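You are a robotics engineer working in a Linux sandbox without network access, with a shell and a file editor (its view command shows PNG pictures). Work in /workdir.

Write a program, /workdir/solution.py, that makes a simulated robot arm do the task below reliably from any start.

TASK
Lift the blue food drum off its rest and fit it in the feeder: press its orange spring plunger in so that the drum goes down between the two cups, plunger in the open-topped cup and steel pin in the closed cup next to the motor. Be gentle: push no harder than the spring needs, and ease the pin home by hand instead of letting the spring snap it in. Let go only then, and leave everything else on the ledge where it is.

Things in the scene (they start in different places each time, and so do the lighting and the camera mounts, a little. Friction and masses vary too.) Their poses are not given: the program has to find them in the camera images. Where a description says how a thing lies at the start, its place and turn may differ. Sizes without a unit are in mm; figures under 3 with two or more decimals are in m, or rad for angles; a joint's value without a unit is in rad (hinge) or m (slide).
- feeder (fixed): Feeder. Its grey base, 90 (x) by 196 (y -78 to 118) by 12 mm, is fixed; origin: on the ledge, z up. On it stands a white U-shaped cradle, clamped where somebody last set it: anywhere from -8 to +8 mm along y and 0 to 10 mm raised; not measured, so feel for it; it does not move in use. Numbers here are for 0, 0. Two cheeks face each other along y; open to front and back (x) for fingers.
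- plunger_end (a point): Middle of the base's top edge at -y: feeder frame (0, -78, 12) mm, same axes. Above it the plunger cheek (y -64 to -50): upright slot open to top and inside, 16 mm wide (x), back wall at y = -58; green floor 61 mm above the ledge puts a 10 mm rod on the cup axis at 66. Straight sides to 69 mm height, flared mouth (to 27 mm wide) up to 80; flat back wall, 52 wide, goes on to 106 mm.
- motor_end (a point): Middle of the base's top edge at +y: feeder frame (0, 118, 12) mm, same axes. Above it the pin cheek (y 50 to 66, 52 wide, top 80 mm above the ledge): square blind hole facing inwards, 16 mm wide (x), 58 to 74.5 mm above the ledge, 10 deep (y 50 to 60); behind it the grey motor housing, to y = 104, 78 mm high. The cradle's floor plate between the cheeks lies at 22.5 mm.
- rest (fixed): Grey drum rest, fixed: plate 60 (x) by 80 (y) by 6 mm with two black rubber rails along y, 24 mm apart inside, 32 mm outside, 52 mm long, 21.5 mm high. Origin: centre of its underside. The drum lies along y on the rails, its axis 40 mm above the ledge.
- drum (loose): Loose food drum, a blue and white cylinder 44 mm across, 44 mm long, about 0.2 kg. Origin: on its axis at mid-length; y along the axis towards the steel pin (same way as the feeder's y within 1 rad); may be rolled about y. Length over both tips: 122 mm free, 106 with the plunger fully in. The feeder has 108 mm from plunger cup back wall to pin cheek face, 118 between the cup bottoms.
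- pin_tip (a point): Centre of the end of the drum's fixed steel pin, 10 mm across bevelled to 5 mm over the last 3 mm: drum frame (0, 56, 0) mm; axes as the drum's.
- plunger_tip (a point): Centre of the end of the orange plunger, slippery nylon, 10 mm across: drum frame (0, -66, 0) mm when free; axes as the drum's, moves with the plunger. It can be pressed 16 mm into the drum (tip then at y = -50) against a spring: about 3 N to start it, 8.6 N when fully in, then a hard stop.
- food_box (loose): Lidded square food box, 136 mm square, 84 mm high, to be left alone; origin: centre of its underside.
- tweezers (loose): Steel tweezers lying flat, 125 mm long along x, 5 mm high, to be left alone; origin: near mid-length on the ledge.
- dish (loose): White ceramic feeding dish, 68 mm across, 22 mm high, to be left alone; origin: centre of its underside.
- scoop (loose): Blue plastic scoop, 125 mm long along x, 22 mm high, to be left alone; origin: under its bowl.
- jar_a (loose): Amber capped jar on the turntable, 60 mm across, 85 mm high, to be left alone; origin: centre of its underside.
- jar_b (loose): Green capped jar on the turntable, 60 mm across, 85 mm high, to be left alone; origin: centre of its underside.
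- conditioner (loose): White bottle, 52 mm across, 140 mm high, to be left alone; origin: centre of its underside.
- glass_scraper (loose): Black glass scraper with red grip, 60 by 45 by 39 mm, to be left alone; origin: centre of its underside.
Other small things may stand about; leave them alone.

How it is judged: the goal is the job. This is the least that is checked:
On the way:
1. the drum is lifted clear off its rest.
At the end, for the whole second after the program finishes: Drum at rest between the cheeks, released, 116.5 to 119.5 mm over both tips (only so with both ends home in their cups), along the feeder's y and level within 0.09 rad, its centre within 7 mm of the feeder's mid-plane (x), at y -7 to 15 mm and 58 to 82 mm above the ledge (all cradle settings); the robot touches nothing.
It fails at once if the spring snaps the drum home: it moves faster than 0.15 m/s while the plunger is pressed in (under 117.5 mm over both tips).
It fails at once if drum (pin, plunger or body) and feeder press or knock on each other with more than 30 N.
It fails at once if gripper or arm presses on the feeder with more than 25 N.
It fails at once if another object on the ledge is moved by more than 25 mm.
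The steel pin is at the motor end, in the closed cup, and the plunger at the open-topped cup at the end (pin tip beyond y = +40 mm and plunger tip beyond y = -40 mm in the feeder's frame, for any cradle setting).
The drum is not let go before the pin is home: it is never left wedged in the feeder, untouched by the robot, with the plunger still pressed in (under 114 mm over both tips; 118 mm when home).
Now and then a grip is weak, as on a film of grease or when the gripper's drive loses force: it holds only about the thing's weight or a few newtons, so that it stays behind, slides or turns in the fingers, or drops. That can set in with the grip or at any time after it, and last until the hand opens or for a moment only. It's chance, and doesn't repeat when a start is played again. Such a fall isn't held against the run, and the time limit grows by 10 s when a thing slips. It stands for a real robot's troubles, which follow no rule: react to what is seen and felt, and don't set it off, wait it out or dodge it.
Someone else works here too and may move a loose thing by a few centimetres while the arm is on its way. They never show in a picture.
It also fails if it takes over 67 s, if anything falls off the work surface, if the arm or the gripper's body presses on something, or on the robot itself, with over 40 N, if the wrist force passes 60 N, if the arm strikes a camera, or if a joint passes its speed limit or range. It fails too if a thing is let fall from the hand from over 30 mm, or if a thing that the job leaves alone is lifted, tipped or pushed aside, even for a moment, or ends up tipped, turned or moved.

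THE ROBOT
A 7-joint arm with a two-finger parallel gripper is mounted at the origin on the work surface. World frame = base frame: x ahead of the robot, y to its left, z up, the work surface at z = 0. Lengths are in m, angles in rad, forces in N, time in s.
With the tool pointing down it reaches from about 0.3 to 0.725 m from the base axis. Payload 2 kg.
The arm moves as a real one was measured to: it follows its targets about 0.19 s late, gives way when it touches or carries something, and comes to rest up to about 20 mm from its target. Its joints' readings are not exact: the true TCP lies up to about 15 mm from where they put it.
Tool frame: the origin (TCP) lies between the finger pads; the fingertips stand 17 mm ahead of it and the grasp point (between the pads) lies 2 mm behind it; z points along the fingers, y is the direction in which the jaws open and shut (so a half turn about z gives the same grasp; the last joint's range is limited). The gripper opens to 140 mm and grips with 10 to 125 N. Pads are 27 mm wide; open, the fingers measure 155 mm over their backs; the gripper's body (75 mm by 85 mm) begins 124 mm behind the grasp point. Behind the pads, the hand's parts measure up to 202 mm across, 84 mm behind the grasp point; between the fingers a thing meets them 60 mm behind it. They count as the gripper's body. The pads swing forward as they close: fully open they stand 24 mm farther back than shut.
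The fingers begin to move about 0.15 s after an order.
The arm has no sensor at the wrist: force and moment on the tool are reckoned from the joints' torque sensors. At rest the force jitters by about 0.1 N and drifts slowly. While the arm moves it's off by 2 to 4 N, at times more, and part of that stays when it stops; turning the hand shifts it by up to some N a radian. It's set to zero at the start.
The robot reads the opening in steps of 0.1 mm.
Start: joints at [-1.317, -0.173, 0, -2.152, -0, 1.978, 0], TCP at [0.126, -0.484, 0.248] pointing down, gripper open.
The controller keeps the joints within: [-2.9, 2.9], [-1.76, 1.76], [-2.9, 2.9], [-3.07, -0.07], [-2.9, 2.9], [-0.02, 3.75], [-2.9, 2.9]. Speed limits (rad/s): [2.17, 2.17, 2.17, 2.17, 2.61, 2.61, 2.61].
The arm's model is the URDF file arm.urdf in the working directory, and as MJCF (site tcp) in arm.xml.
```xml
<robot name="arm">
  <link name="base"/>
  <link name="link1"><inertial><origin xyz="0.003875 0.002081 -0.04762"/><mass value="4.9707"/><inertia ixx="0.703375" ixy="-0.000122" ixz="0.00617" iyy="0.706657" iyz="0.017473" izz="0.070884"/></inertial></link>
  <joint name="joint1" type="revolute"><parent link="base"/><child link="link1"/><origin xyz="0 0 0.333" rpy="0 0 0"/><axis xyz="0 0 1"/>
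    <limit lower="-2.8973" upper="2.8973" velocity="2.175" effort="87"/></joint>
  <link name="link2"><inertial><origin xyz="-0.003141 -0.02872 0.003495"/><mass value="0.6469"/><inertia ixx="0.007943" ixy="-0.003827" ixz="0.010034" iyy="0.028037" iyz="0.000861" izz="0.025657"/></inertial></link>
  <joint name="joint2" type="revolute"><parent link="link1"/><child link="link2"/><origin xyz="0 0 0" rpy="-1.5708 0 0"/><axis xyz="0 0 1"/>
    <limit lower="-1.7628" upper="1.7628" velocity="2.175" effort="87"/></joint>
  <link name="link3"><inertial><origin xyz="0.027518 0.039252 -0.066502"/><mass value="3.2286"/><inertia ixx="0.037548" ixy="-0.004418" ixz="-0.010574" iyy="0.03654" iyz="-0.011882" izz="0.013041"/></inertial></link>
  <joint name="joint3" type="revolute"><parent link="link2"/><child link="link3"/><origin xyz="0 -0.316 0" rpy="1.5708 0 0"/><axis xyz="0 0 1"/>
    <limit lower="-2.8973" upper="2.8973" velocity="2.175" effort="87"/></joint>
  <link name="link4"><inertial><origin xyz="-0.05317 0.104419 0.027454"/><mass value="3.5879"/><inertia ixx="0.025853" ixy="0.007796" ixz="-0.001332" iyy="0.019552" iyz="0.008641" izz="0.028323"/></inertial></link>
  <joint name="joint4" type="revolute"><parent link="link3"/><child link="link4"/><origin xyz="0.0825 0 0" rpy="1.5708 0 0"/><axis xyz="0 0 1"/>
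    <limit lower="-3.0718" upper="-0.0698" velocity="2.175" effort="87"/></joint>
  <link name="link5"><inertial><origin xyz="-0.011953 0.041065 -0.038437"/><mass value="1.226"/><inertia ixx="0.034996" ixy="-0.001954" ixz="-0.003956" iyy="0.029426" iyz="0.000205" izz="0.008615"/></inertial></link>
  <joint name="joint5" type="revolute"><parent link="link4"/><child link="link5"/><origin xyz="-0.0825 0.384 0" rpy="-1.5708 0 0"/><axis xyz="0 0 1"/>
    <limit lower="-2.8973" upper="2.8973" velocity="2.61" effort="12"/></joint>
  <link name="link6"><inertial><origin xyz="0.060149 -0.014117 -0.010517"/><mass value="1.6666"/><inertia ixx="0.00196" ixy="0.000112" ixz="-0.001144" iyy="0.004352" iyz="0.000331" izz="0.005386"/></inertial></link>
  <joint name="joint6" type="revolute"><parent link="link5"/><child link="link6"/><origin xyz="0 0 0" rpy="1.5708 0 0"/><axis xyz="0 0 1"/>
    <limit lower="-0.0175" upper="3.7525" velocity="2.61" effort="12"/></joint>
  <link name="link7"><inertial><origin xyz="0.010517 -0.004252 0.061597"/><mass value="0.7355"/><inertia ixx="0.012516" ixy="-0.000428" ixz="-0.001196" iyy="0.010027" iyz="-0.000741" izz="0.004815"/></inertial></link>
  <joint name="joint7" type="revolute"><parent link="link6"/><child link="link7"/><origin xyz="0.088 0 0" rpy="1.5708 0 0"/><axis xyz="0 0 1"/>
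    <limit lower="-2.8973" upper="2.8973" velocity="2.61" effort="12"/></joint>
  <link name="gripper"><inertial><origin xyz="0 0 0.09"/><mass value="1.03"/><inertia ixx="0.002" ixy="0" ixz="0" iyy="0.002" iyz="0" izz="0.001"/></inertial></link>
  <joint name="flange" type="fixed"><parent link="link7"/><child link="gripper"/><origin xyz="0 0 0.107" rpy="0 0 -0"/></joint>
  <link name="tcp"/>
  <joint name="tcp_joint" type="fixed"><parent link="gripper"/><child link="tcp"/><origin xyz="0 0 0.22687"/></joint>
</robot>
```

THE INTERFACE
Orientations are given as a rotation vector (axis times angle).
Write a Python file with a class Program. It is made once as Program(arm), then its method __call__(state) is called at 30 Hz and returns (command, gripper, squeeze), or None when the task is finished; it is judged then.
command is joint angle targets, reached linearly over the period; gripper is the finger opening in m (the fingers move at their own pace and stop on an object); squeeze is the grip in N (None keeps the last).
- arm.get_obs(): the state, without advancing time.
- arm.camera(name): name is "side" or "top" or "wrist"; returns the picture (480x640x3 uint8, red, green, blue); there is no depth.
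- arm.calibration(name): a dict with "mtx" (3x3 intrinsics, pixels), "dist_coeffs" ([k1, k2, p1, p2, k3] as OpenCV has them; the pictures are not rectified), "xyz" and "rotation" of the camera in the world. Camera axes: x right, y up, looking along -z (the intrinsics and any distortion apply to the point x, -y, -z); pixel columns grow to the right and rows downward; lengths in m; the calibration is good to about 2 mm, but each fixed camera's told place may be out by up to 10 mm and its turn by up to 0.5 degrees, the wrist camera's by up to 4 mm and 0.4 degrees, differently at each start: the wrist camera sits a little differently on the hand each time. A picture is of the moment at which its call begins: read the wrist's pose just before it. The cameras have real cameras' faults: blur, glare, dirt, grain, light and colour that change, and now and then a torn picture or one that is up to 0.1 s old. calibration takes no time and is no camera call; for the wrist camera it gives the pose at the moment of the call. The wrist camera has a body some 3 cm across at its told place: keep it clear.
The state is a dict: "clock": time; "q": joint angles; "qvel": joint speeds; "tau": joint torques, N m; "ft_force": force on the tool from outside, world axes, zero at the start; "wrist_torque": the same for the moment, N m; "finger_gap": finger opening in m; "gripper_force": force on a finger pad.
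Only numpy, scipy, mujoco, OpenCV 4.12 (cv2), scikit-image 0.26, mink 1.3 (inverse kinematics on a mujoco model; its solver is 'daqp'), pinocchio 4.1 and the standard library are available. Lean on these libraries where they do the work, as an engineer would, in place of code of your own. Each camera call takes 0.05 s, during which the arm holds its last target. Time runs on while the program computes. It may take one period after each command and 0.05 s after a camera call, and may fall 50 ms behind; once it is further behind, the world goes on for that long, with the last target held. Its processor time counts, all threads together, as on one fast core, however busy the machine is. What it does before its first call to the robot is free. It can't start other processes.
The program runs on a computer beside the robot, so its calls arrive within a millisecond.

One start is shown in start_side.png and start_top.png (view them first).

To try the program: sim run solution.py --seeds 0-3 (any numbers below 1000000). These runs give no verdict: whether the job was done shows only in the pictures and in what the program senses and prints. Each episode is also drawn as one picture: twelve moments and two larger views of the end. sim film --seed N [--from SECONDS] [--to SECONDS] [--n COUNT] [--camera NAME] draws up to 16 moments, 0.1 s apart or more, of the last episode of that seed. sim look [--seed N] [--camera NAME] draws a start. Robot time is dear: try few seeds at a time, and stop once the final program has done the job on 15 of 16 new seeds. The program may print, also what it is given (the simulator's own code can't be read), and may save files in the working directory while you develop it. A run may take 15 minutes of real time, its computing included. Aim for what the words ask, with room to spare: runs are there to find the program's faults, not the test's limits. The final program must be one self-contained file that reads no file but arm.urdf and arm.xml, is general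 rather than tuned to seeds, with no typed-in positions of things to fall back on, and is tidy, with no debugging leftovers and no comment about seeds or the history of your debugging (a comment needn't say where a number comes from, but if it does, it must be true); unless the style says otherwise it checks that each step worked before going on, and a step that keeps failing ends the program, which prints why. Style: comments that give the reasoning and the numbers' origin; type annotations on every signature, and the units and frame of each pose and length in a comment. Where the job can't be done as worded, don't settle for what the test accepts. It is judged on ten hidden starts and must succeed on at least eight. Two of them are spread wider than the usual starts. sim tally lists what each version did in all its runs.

View /workdir/start_side.png

View /workdir/start_top.png

```bash
cd /workdir; ls -la; cat arm.xml; sim --help; sim run --help; sim look --help; sim film --help; nproc
```

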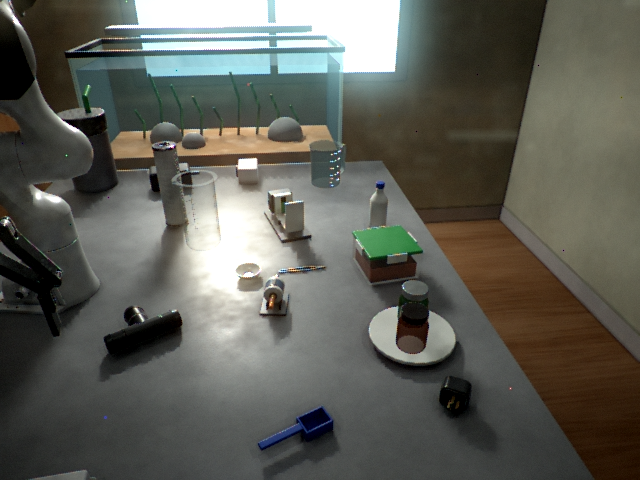

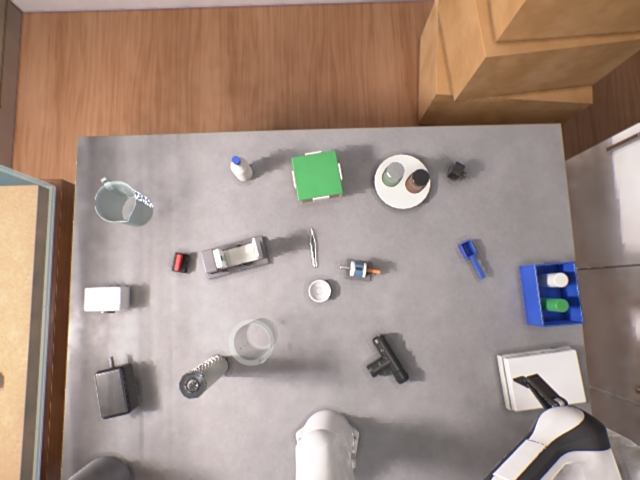

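```text
total 756
drwxr-xr-x  3 agent agent   4096 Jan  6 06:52 .
drwxr-xr-x 23 root  root    4096 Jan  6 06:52 ..
-rw-r--r--  1 agent agent   3564 Jan  1  1970 arm.urdf
-rw-r--r--  1 agent agent   2535 Jan  1  1970 arm.xml
drwxr-xr-x  2 agent agent   4096 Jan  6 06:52 pics
-rw-r--r--  1 agent agent 422470 Jan  1  1970 start_side.png
-rw-r--r--  1 agent agent 326713 Jan  1  1970 start_top.png
<mujoco model="arm">
  <compiler angle="radian" eulerseq="XYZ"/>
  <worldbody>
    <body name="link1" pos="0 0 0.333" euler="0 0 0">
      <joint name="joint1" axis="0 0 1" range="-2.8973 2.8973" armature="0.254"/>
      <inertial pos="0.003875 0.002081 -0.04762" mass="4.9707" fullinertia="0.703375 0.706657 0.070884 -0.000122 0.00617 0.017473"/>
      <body name="link2" pos="0 0 0" euler="-1.5708 0 0">
        <joint name="joint2" axis="0 0 1" range="-1.7628 1.7628" armature="0.169"/>
        <inertial pos="-0.003141 -0.02872 0.003495" mass="0.6469" fullinertia="0.007943 0.028037 0.025657 -0.003827 0.010034 0.000861"/>
        <body name="link3" pos="0 -0.316 0" euler="1.5708 0 0">
          <joint name="joint3" axis="0 0 1" range="-2.8973 2.8973" armature="0.118"/>
          <inertial pos="0.027518 0.039252 -0.066502" mass="3.2286" fullinertia="0.037548 0.03654 0.013041 -0.004418 -0.010574 -0.011882"/>
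          <body name="link4" pos="0.0825 0 0" euler="1.5708 0 0">
            <joint name="joint4" axis="0 0 1" range="-3.0718 -0.0698" armature="0.106"/>
            <inertial pos="-0.05317 0.104419 0.027454" mass="3.5879" fullinertia="0.025853 0.019552 0.028323 0.007796 -0.001332 0.008641"/>
            <body name="link5" pos="-0.0825 0.384 0" euler="-1.5708 0 0">
              <joint name="joint5" axis="0 0 1" range="-2.8973 2.8973" armature="0.0643"/>
              <inertial pos="-0.011953 0.041065 -0.038437" mass="1.226" fullinertia="0.034996 0.029426 0.008615 -0.001954 -0.003956 0.000205"/>
              <body name="link6" pos="0 0 0" euler="1.5708 0 0">
                <joint name="joint6" axis="0 0 1" range="-0.0175 3.7525" armature="0.0464"/>
                <inertial pos="0.060149 -0.014117 -0.010517" mass="1.6666" fullinertia="0.00196 0.004352 0.005386 0.000112 -0.001144 0.000331"/>
                <body name="link7" pos="0.088 0 0" euler="1.5708 0 0">
                  <joint name="joint7" axis="0 0 1" range="-2.8973 2.8973" armature="0.0324"/>
                  <inertial pos="0.010517 -0.004252 0.061597" mass="0.7355" fullinertia="0.012516 0.010027 0.004815 -0.000428 -0.001196 -0.000741"/>
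                  <body name="gripper" pos="0 0 0.107" euler="0 0 -0">
                    <inertial pos="0 0 0.090" mass="1.03" diaginertia="0.002 0.002 0.001"/>
                    <site name="tcp" pos="0 0 0.22687"/>
                  </body>
                </body>
              </body>
            </body>
          </body>
        </body>
      </body>
    </body>
  </worldbody>
</mujoco>usage: sim [-h] {run,look,film,tally} ...

positional arguments:
  {run,look,film,tally}

options:
  -h, --help            show this help message and exit
usage: sim run [-h] [--seeds SEEDS] [--film] program

positional arguments:
  program

options:
  -h, --help     show this help message and exit
  --seeds SEEDS
  --film
usage: sim look [-h] [--seed SEED] [--camera CAMERA]

options:
  -h, --help       show this help message and exit
  --seed SEED
  --camera CAMERA
usage: sim film [-h] [--seed SEED] [--from START] [--to STOP] [--n N]
                [--camera CAMERA]

options:
  -h, --help       show this help message and exit
  --seed SEED
  --from START
  --to STOP
  --n N
  --camera CAMERA
4
```

```bash
cd /workdir; for s in 0 1 2 3 4 5; do sim look --seed $s --camera top; done; sim look --seed 0 --camera wrist; sim look --seed 0 ; ls pics; sim tally; python -c "import matplotlib; print('mpl')"; python --version
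```

```text
picture: /workdir/pics/look_1.png
picture: /workdir/pics/look_2.png
picture: /workdir/pics/look_3.png
picture: /workdir/pics/look_4.png
picture: /workdir/pics/look_5.png
picture: /workdir/pics/look_6.png
picture: /workdir/pics/look_7.png
picture: /workdir/pics/look_8.png
look_1.png
look_2.png
look_3.png
look_4.png
look_5.png
look_6.png
look_7.png
look_8.png
no runs yet
Python 3.13.15
Traceback (most recent call last):
  File "<string>", line 1, in <module>
    import matplotlib; print('mpl')
    ^^^^^^^^^^^^^^^^^
ModuleNotFoundError: No module named 'matplotlib'
```

```bash
cd /workdir; python -c "
import cv2,numpy as np
im=[cv2.imread(f'pics/look_{i}.png') for i in range(1,9)]
print([i.shape for i in im])
cv2.imwrite('m.png',np.vstack([np.hstack(im[0:3]),np.hstack(im[3:6])]))"
```

View /workdir/m.png

View /workdir/pics/look_7.png

```text
[(480, 640, 3), (480, 640, 3), (480, 640, 3), (480, 640, 3), (480, 640, 3), (480, 640, 3), (480, 640, 3), (480, 640, 3)]
```

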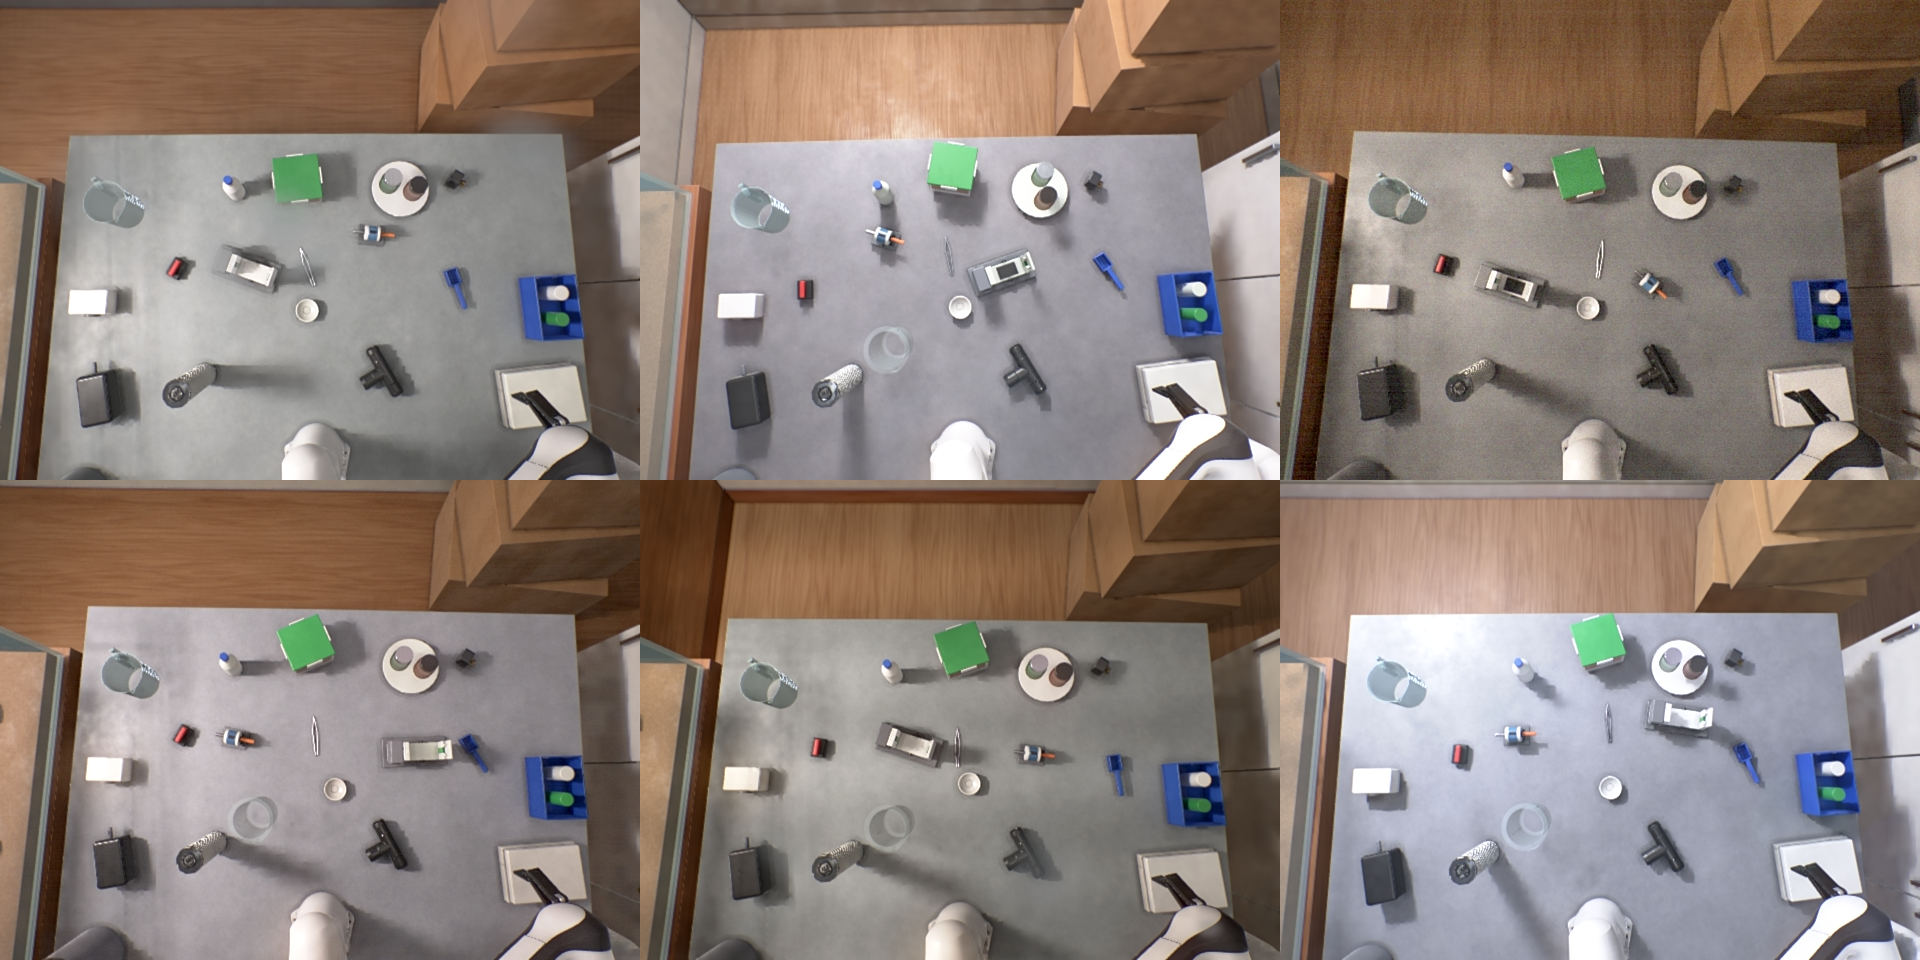

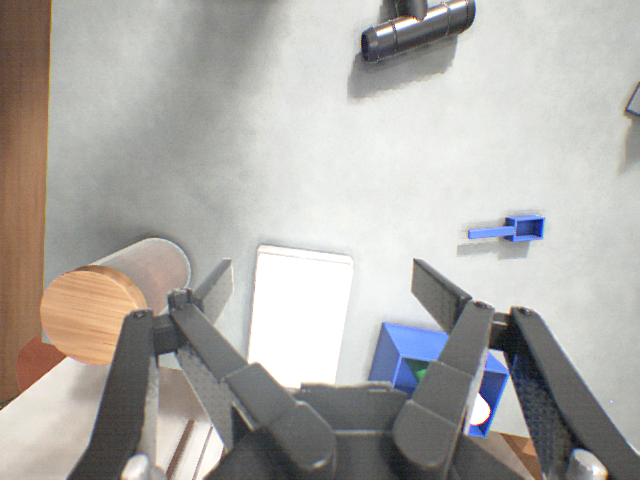

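```bash
cd /workdir; mkdir -p dev data; cat > dev/p0.py <<'E'
import numpy as np, pickle, time
class Program:
    def __init__(s, arm):
        s.arm=arm
    def __call__(s, st):
        print(st)
        d={}
        for n in ('top','side','wrist'):
            c=s.arm.calibration(n); print(n,c); d[n]=(s.arm.camera(n),c)
        pickle.dump((st,d),open('/workdir/data/p0.pkl','wb'))
        return None
E
sim run dev/p0.py --seeds 0; ls data pics
```

```text
seed 0: ran (1.45 s)
  peaks (forces smoothed over 0.04 s; joint_speed as a share of its limit): {'wrist_N': 0.04, 'joint_speed': 0.0}
  printed:
    {'clock': 0.0, 'q': array([-1.31701984e+00, -1.72582588e-01,  3.82422360e-05, -2.15444358e+00,
           -1.42761246e-07,  1.97845119e+00,  3.76192700e-05]), 'qvel': array([-0.0022288 , -0.00066624, -0.001529  ,  0.00011349,  0.00087349,
            0.00379559,  0.00052541]), 'tau': array([-8.71125466e-03, -2.58858369e+01, -2.04781549e-01,  2.43361899e+01,
            6.53733925e-01,  2.68363675e+00,  5.58584619e-02]), 'ft_force': array([0., 0., 0.]), 'wrist_torque': array([-0.00196372, -0.00127021, -0.00295375]), 'gripper_force': 0.0, 'finger_gap': 0.14001}
    top {'mtx': array([[390.11,   0.  , 318.37],
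           [  0.  , 389.63, 241.48],
           [  0.  ,   0.  ,   1.  ]]), 'dist_coeffs': array([-5.351e-02,  6.217e-02,  3.000e-05,  8.800e-04, -2.040e-02]), 'xyz': array([ 0.43638071, -0.00215226,  1.1869265 ]), 'rotation': array([ 0.11100363, -0.1145683 , -1.57789163])}
    side {'mtx': array([[463.11333333,   0.        , 319.70666667],
           [  0.        , 462.91333333, 245.06      ],
           [  0.        ,   0.        ,   1.        ]]), 'dist_coeffs': array([-7.390e-03, -5.318e-02, -5.800e-04,  2.000e-05,  3.621e-02]), 'xyz': array([ 0.47808494, -0.97860534,  0.63207351]), 'rotation': array([ 1.03776593, -0.06682435, -0.10604925])}
    wrist {'mtx': array([[269.12,   0.  , 305.18],
           [  0.  , 287.88, 232.86],
           [  0.  ,   0.  ,   1.  ]]), 'dist_coeffs': array([0., 0., 0., 0., 0.]), 'xyz': array([ 0.0938847 , -0.41355127,  0.45244289]), 'rotation': array([-0.22384272, -0.02822596,  0.25441104])}
1 run
data:
p0.pkl

pics:
look_1.png
look_2.png
look_3.png
look_4.png
look_5.png
look_6.png
look_7.png
look_8.png
```

```bash
cd /workdir; cat > dev/p1.py <<'E'
import numpy as np, pickle, json, mujoco, mink, cv2
from scipy.spatial.transform import Rotation as Rot
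cfg=json.load(open('/workdir/dev/cfg.json'))
def down(az):
    c,s=np.cos(az),np.sin(az); return np.array([[c,s,0],[s,-c,0],[0,0,-1.]])
def back(c,px,z):
    n=cv2.undistortPoints(np.array([[px]],float),c['mtx'],c['dist_coeffs'])[0,0]
    d=Rot.from_rotvec(c['rotation']).apply([n[0],-n[1],-1]); return c['xyz']+d*(z-c['xyz'][2])/d[2]
class Program:
    def __init__(s, arm):
        s.arm=arm; s.m=mujoco.MjModel.from_xml_path('arm.xml'); s.c=mink.Configuration(s.m)
        s.t=mink.FrameTask('tcp','site',1.,.5); s.post=mink.PostureTask(s.m,[0,0,.02,0,0,0,0]); s.post.set_target(np.zeros(7))
        s.log=[]; s.pics=[]; s.g=None; s.gap=.14
    def fk(s,q):
        s.c.update(q); T=s.c.get_transform_frame_to_world('tcp','site').as_matrix(); return T[:3,3],T[:3,:3]
    def ik(s,p,R):
        s.c.update(s.q); s.t.set_target(mink.SE3.from_rotation_and_translation(mink.SO3.from_matrix(R),p))
        for i in range(3): s.c.integrate_inplace(mink.solve_ik(s.c,[s.t,s.post],1.,'daqp',1e-6),1.)
        s.q=s.c.q.copy(); return s.q
    def move(s,p,az,T,hold=.8):
        p0,a0=s.p,s.az; n=int(T*30)
        for i in range(1,n+1):
            u=i/n; u=u*u*(3-2*u); s.p=p0+(p-p0)*u; s.az=a0+(az-a0)*u
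            yield s.ik(s.p,down(s.az))
        for i in range(int(hold*30)): yield s.q
    def pic(s,tag,n='wrist'):
        st=s.arm.get_obs(); c=s.arm.calibration(n); s.pics.append((tag,n,st,c,s.arm.camera(n)))
    def run(s):
        s.q=s.st['q'].copy(); s.p,R=s.fk(s.q); s.az=np.arctan2(R[1,0],R[0,0])
        s.pic('0','top'); s.pic('0','side'); s.pic('0'); c=s.arm.calibration('top')
        s.gap=.085
        for k,z in (('drum',.04),('feeder',.04)):
            a,b=[back(c,x,z) for x in cfg[k]]; m=(a+b)/2; d=b-a; az=np.arctan2(d[1],d[0]); print(k,m,az)
            for h,T in ((.26,2.2),(.18,1),(.13 if k=='feeder' else .10,1)):
                yield from s.move(np.r_[m[:2],h],az,T); s.pic(k); print(s.fk(s.st['q'])[0]-s.p, s.st['ft_force'])
            if k=='drum': yield from s.move(np.r_[m[:2],.22],az,.8,0)
        s.gap=.044
        yield from s.move(s.p,az,.1); s.pic('closed')
        if cfg.get('id'):
            p=s.p+[0,0,.04]
            yield from s.move(p,az,.5)
            for ax in (1,2,0):
                e=np.eye(3)[ax]*.015
                yield from s.move(p+e,az,1.5,.4); yield from s.move(p-e,az,2.5,.4); s.pic('id'); yield from s.move(p,az,1,0.1)
        s.pic('1','top'); s.pic('1','side')
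    def __call__(s, st):
        s.st=st
        if s.g is None: s.g=s.run()
        q=next(s.g,None)
        if q is None:
            pickle.dump((s.log,s.pics),open(f'/workdir/data/a{cfg["seed"]}.pkl','wb')); return None
        s.log.append((st,q.copy(),s.p.copy()))
        return q,s.gap,40
E
echo '{"seed":0,"drum":[[356,233],[393,235]],"feeder":[[218,260],[278,278]],"id":1}' > dev/cfg.json; sim run dev/p1.py --seeds 0
echo '{"seed":1,"drum":[[226,232],[263,242]],"feeder":[[331,283],[394,262]]}' > dev/cfg.json; sim run dev/p1.py --seeds 1
cat > dev/mont.py <<'E'
import sys,pickle,cv2,numpy as np
def mont(ims,f,n=3):
    ims=list(ims)
    while len(ims)%n: ims.append(ims[0]*0)
    cv2.imwrite(f,np.vstack([np.hstack(ims[i:i+n]) for i in range(0,len(ims),n)])[...,::-1])
E
python -c "
import sys;sys.path.append('dev')
from mont import *
for s in (0,1):
  l,p=pickle.load(open(f'data/a{s}.pkl','rb')); mont([x[4] for x in p[3:12]],f'm{s}.png')"
```

View /workdir/m0.png

View /workdir/m1.png

```text
seed 0: ran (35.95 s)
  peaks (forces smoothed over 0.04 s; joint_speed as a share of its limit): {'wrist_N': 1.64, 'joint_speed': 0.39}
  printed:
    drum [ 0.62290605 -0.17321339  0.04      ] -1.6351954356761034
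    [-0.00130627  0.00089243 -0.00564719] [ 1.62671362 -0.25096005 -1.16854532]
    [-0.00480597  0.00204179 -0.00356207] [ 0.13472791 -0.50175871 -0.51090132]
    [-0.00514905  0.00234047 -0.00337123] [ 1.1714484   0.11357517 -0.01644959]
    feeder [0.52215027 0.20305368 0.04      ] -1.868627572927841
    [ 0.00292678  0.00096358 -0.01010637] [ 2.76357374 -0.90678254 -0.40700998]
    [-0.00560823 -0.00234872 -0.00369346] [ 2.68452532 -0.73196978 -0.55475199]
    [-0.00588583 -0.00237968 -0.00248711] [ 1.81509622 -0.1564453   0.07622067]
seed 0 drawn, picture: /workdir/pics/film_2_0.png
1 run
seed 1: ran (16.8 s)
  peaks (forces smoothed over 0.04 s; joint_speed as a share of its limit): {'wrist_N': 1.94, 'joint_speed': 0.72}
  printed:
    drum [0.61166694 0.23815305 0.04      ] -1.8561424672775615
    [-0.00154067 -0.00132721 -0.00610178] [-2.21146484  0.60353162 -0.57339977]
    [-0.00548873 -0.00252654 -0.00390146] [-1.97914618 -0.36165875 -0.37423494]
    [-0.00600487 -0.00235573 -0.00366134] [-1.98391512  0.61673712  0.34190869]
    feeder [ 0.49673756 -0.1163455   0.04      ] -1.271260594322793
    [ 0.00201289 -0.00011161 -0.00541016] [1.88114037 0.94379098 0.15329873]
    [-0.00487717  0.00147668 -0.00305138] [0.84263179 0.01534249 0.84400281]
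    [-0.0050163   0.00143746 -0.00193863] [ 0.62919932  1.67104827 -0.82196527]
seed 1 drawn, picture: /workdir/pics/film_3_1.png
1 run
```

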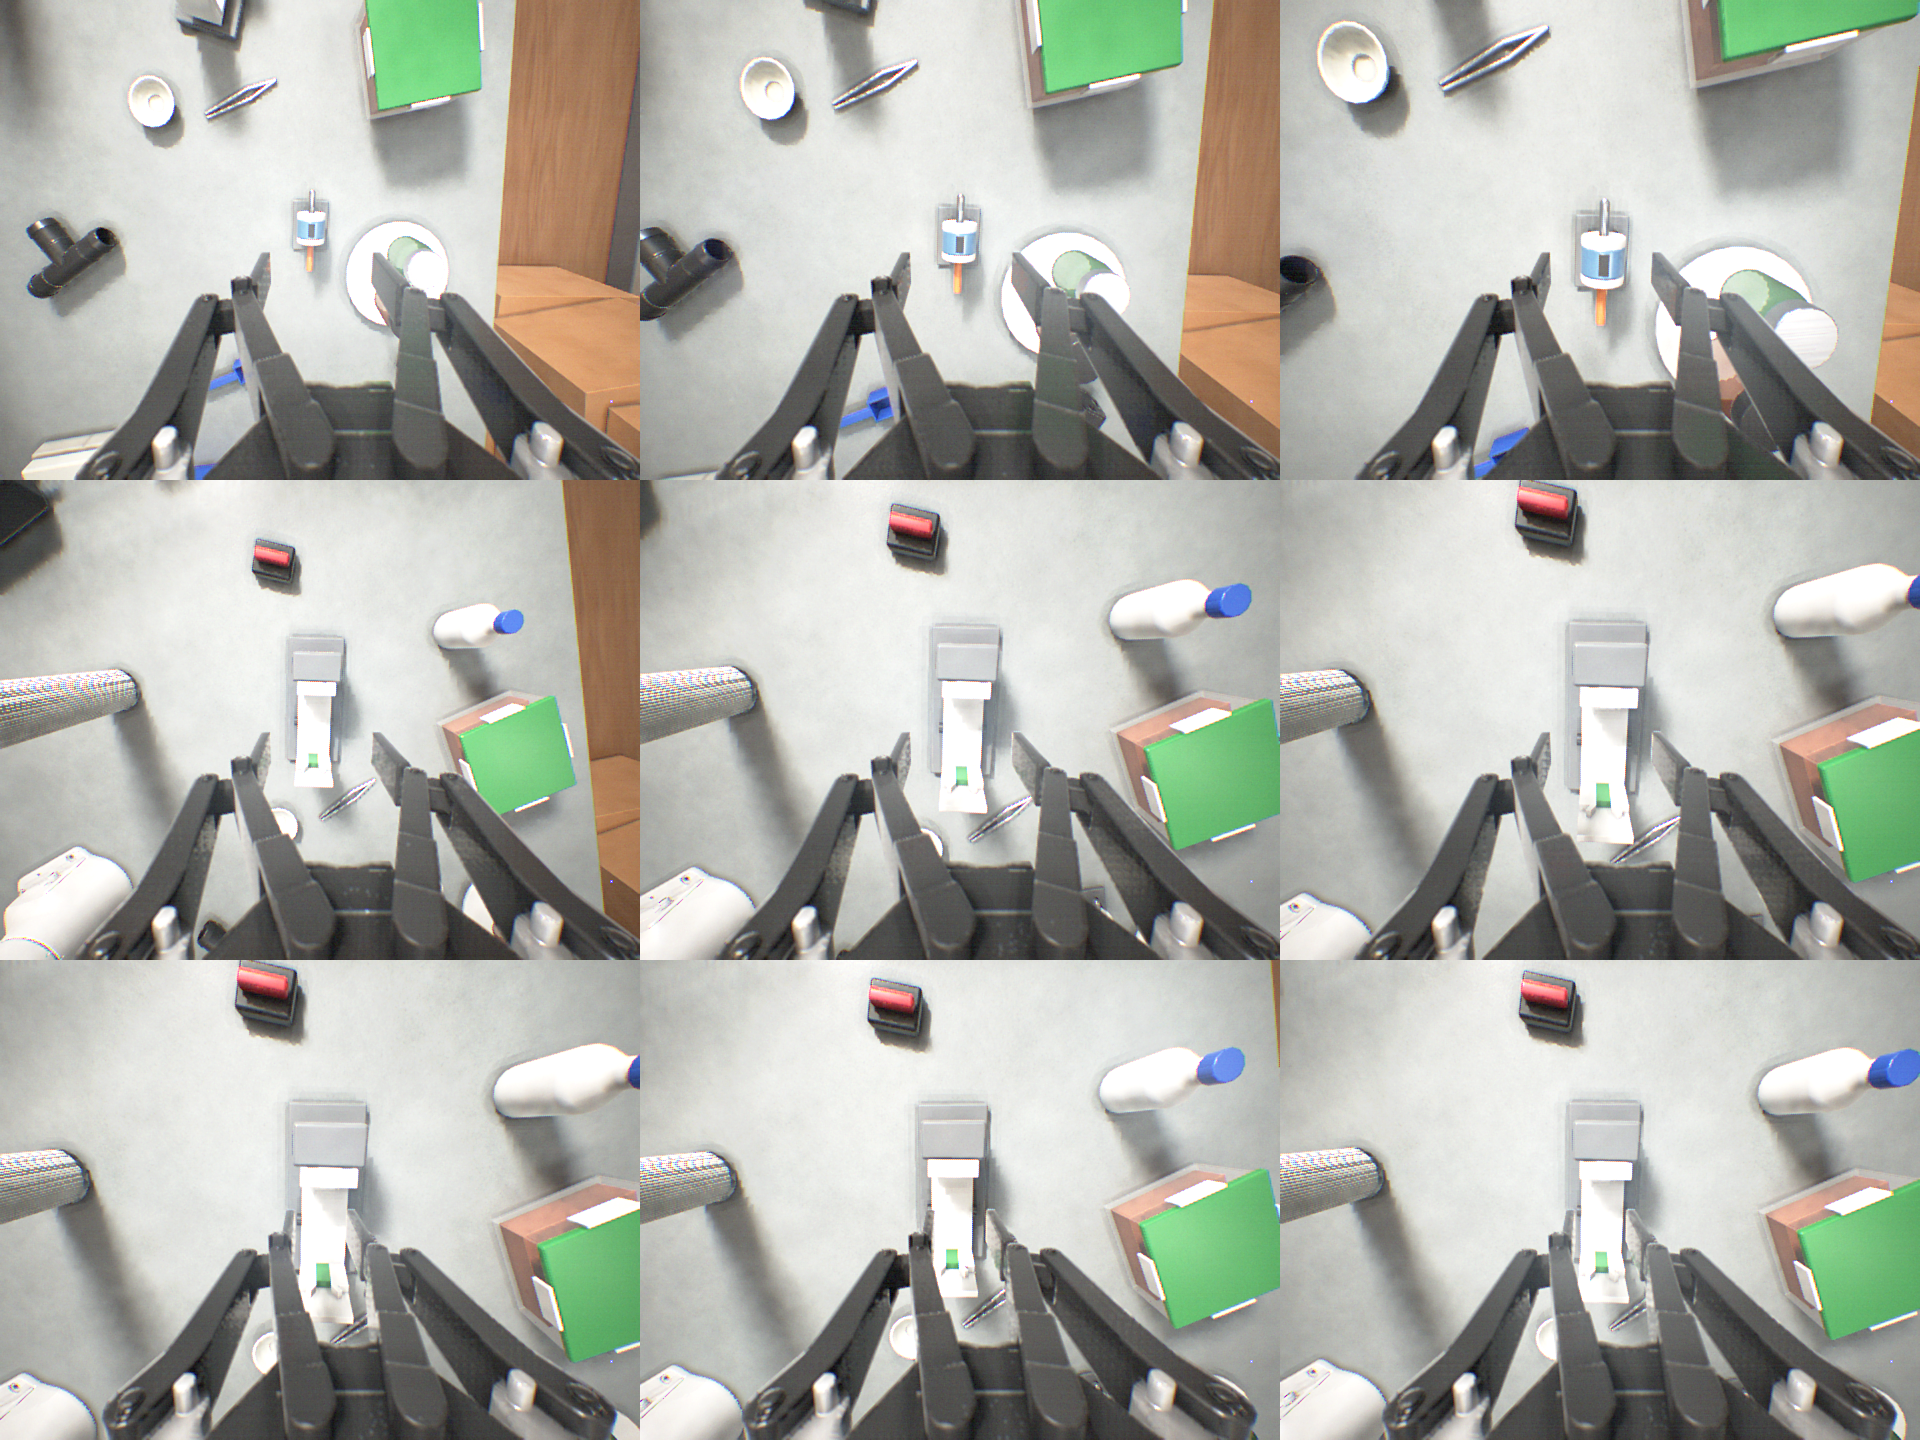

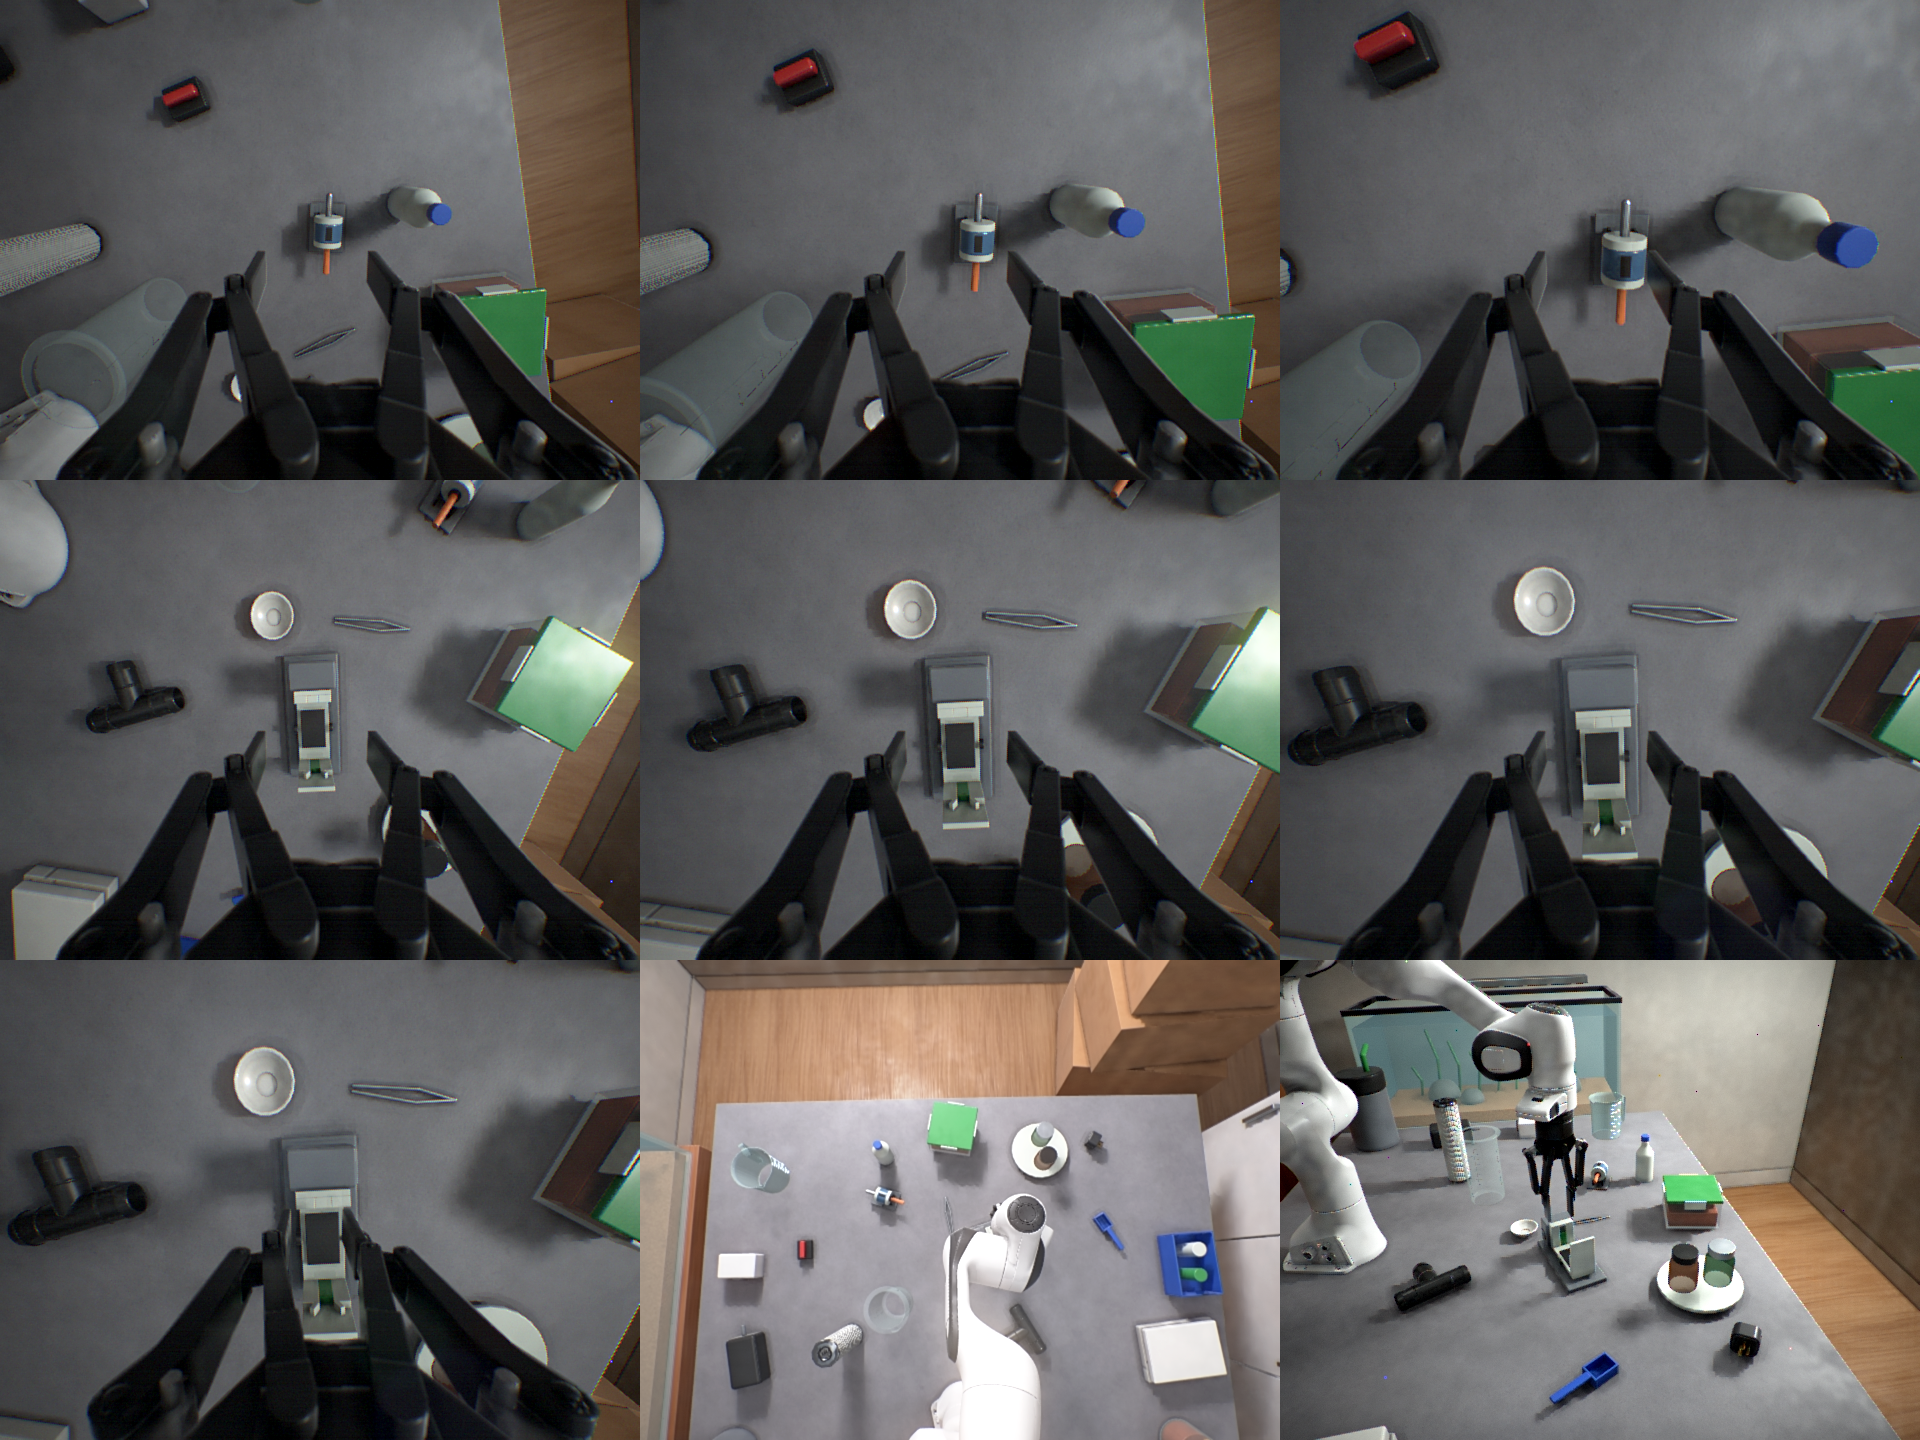

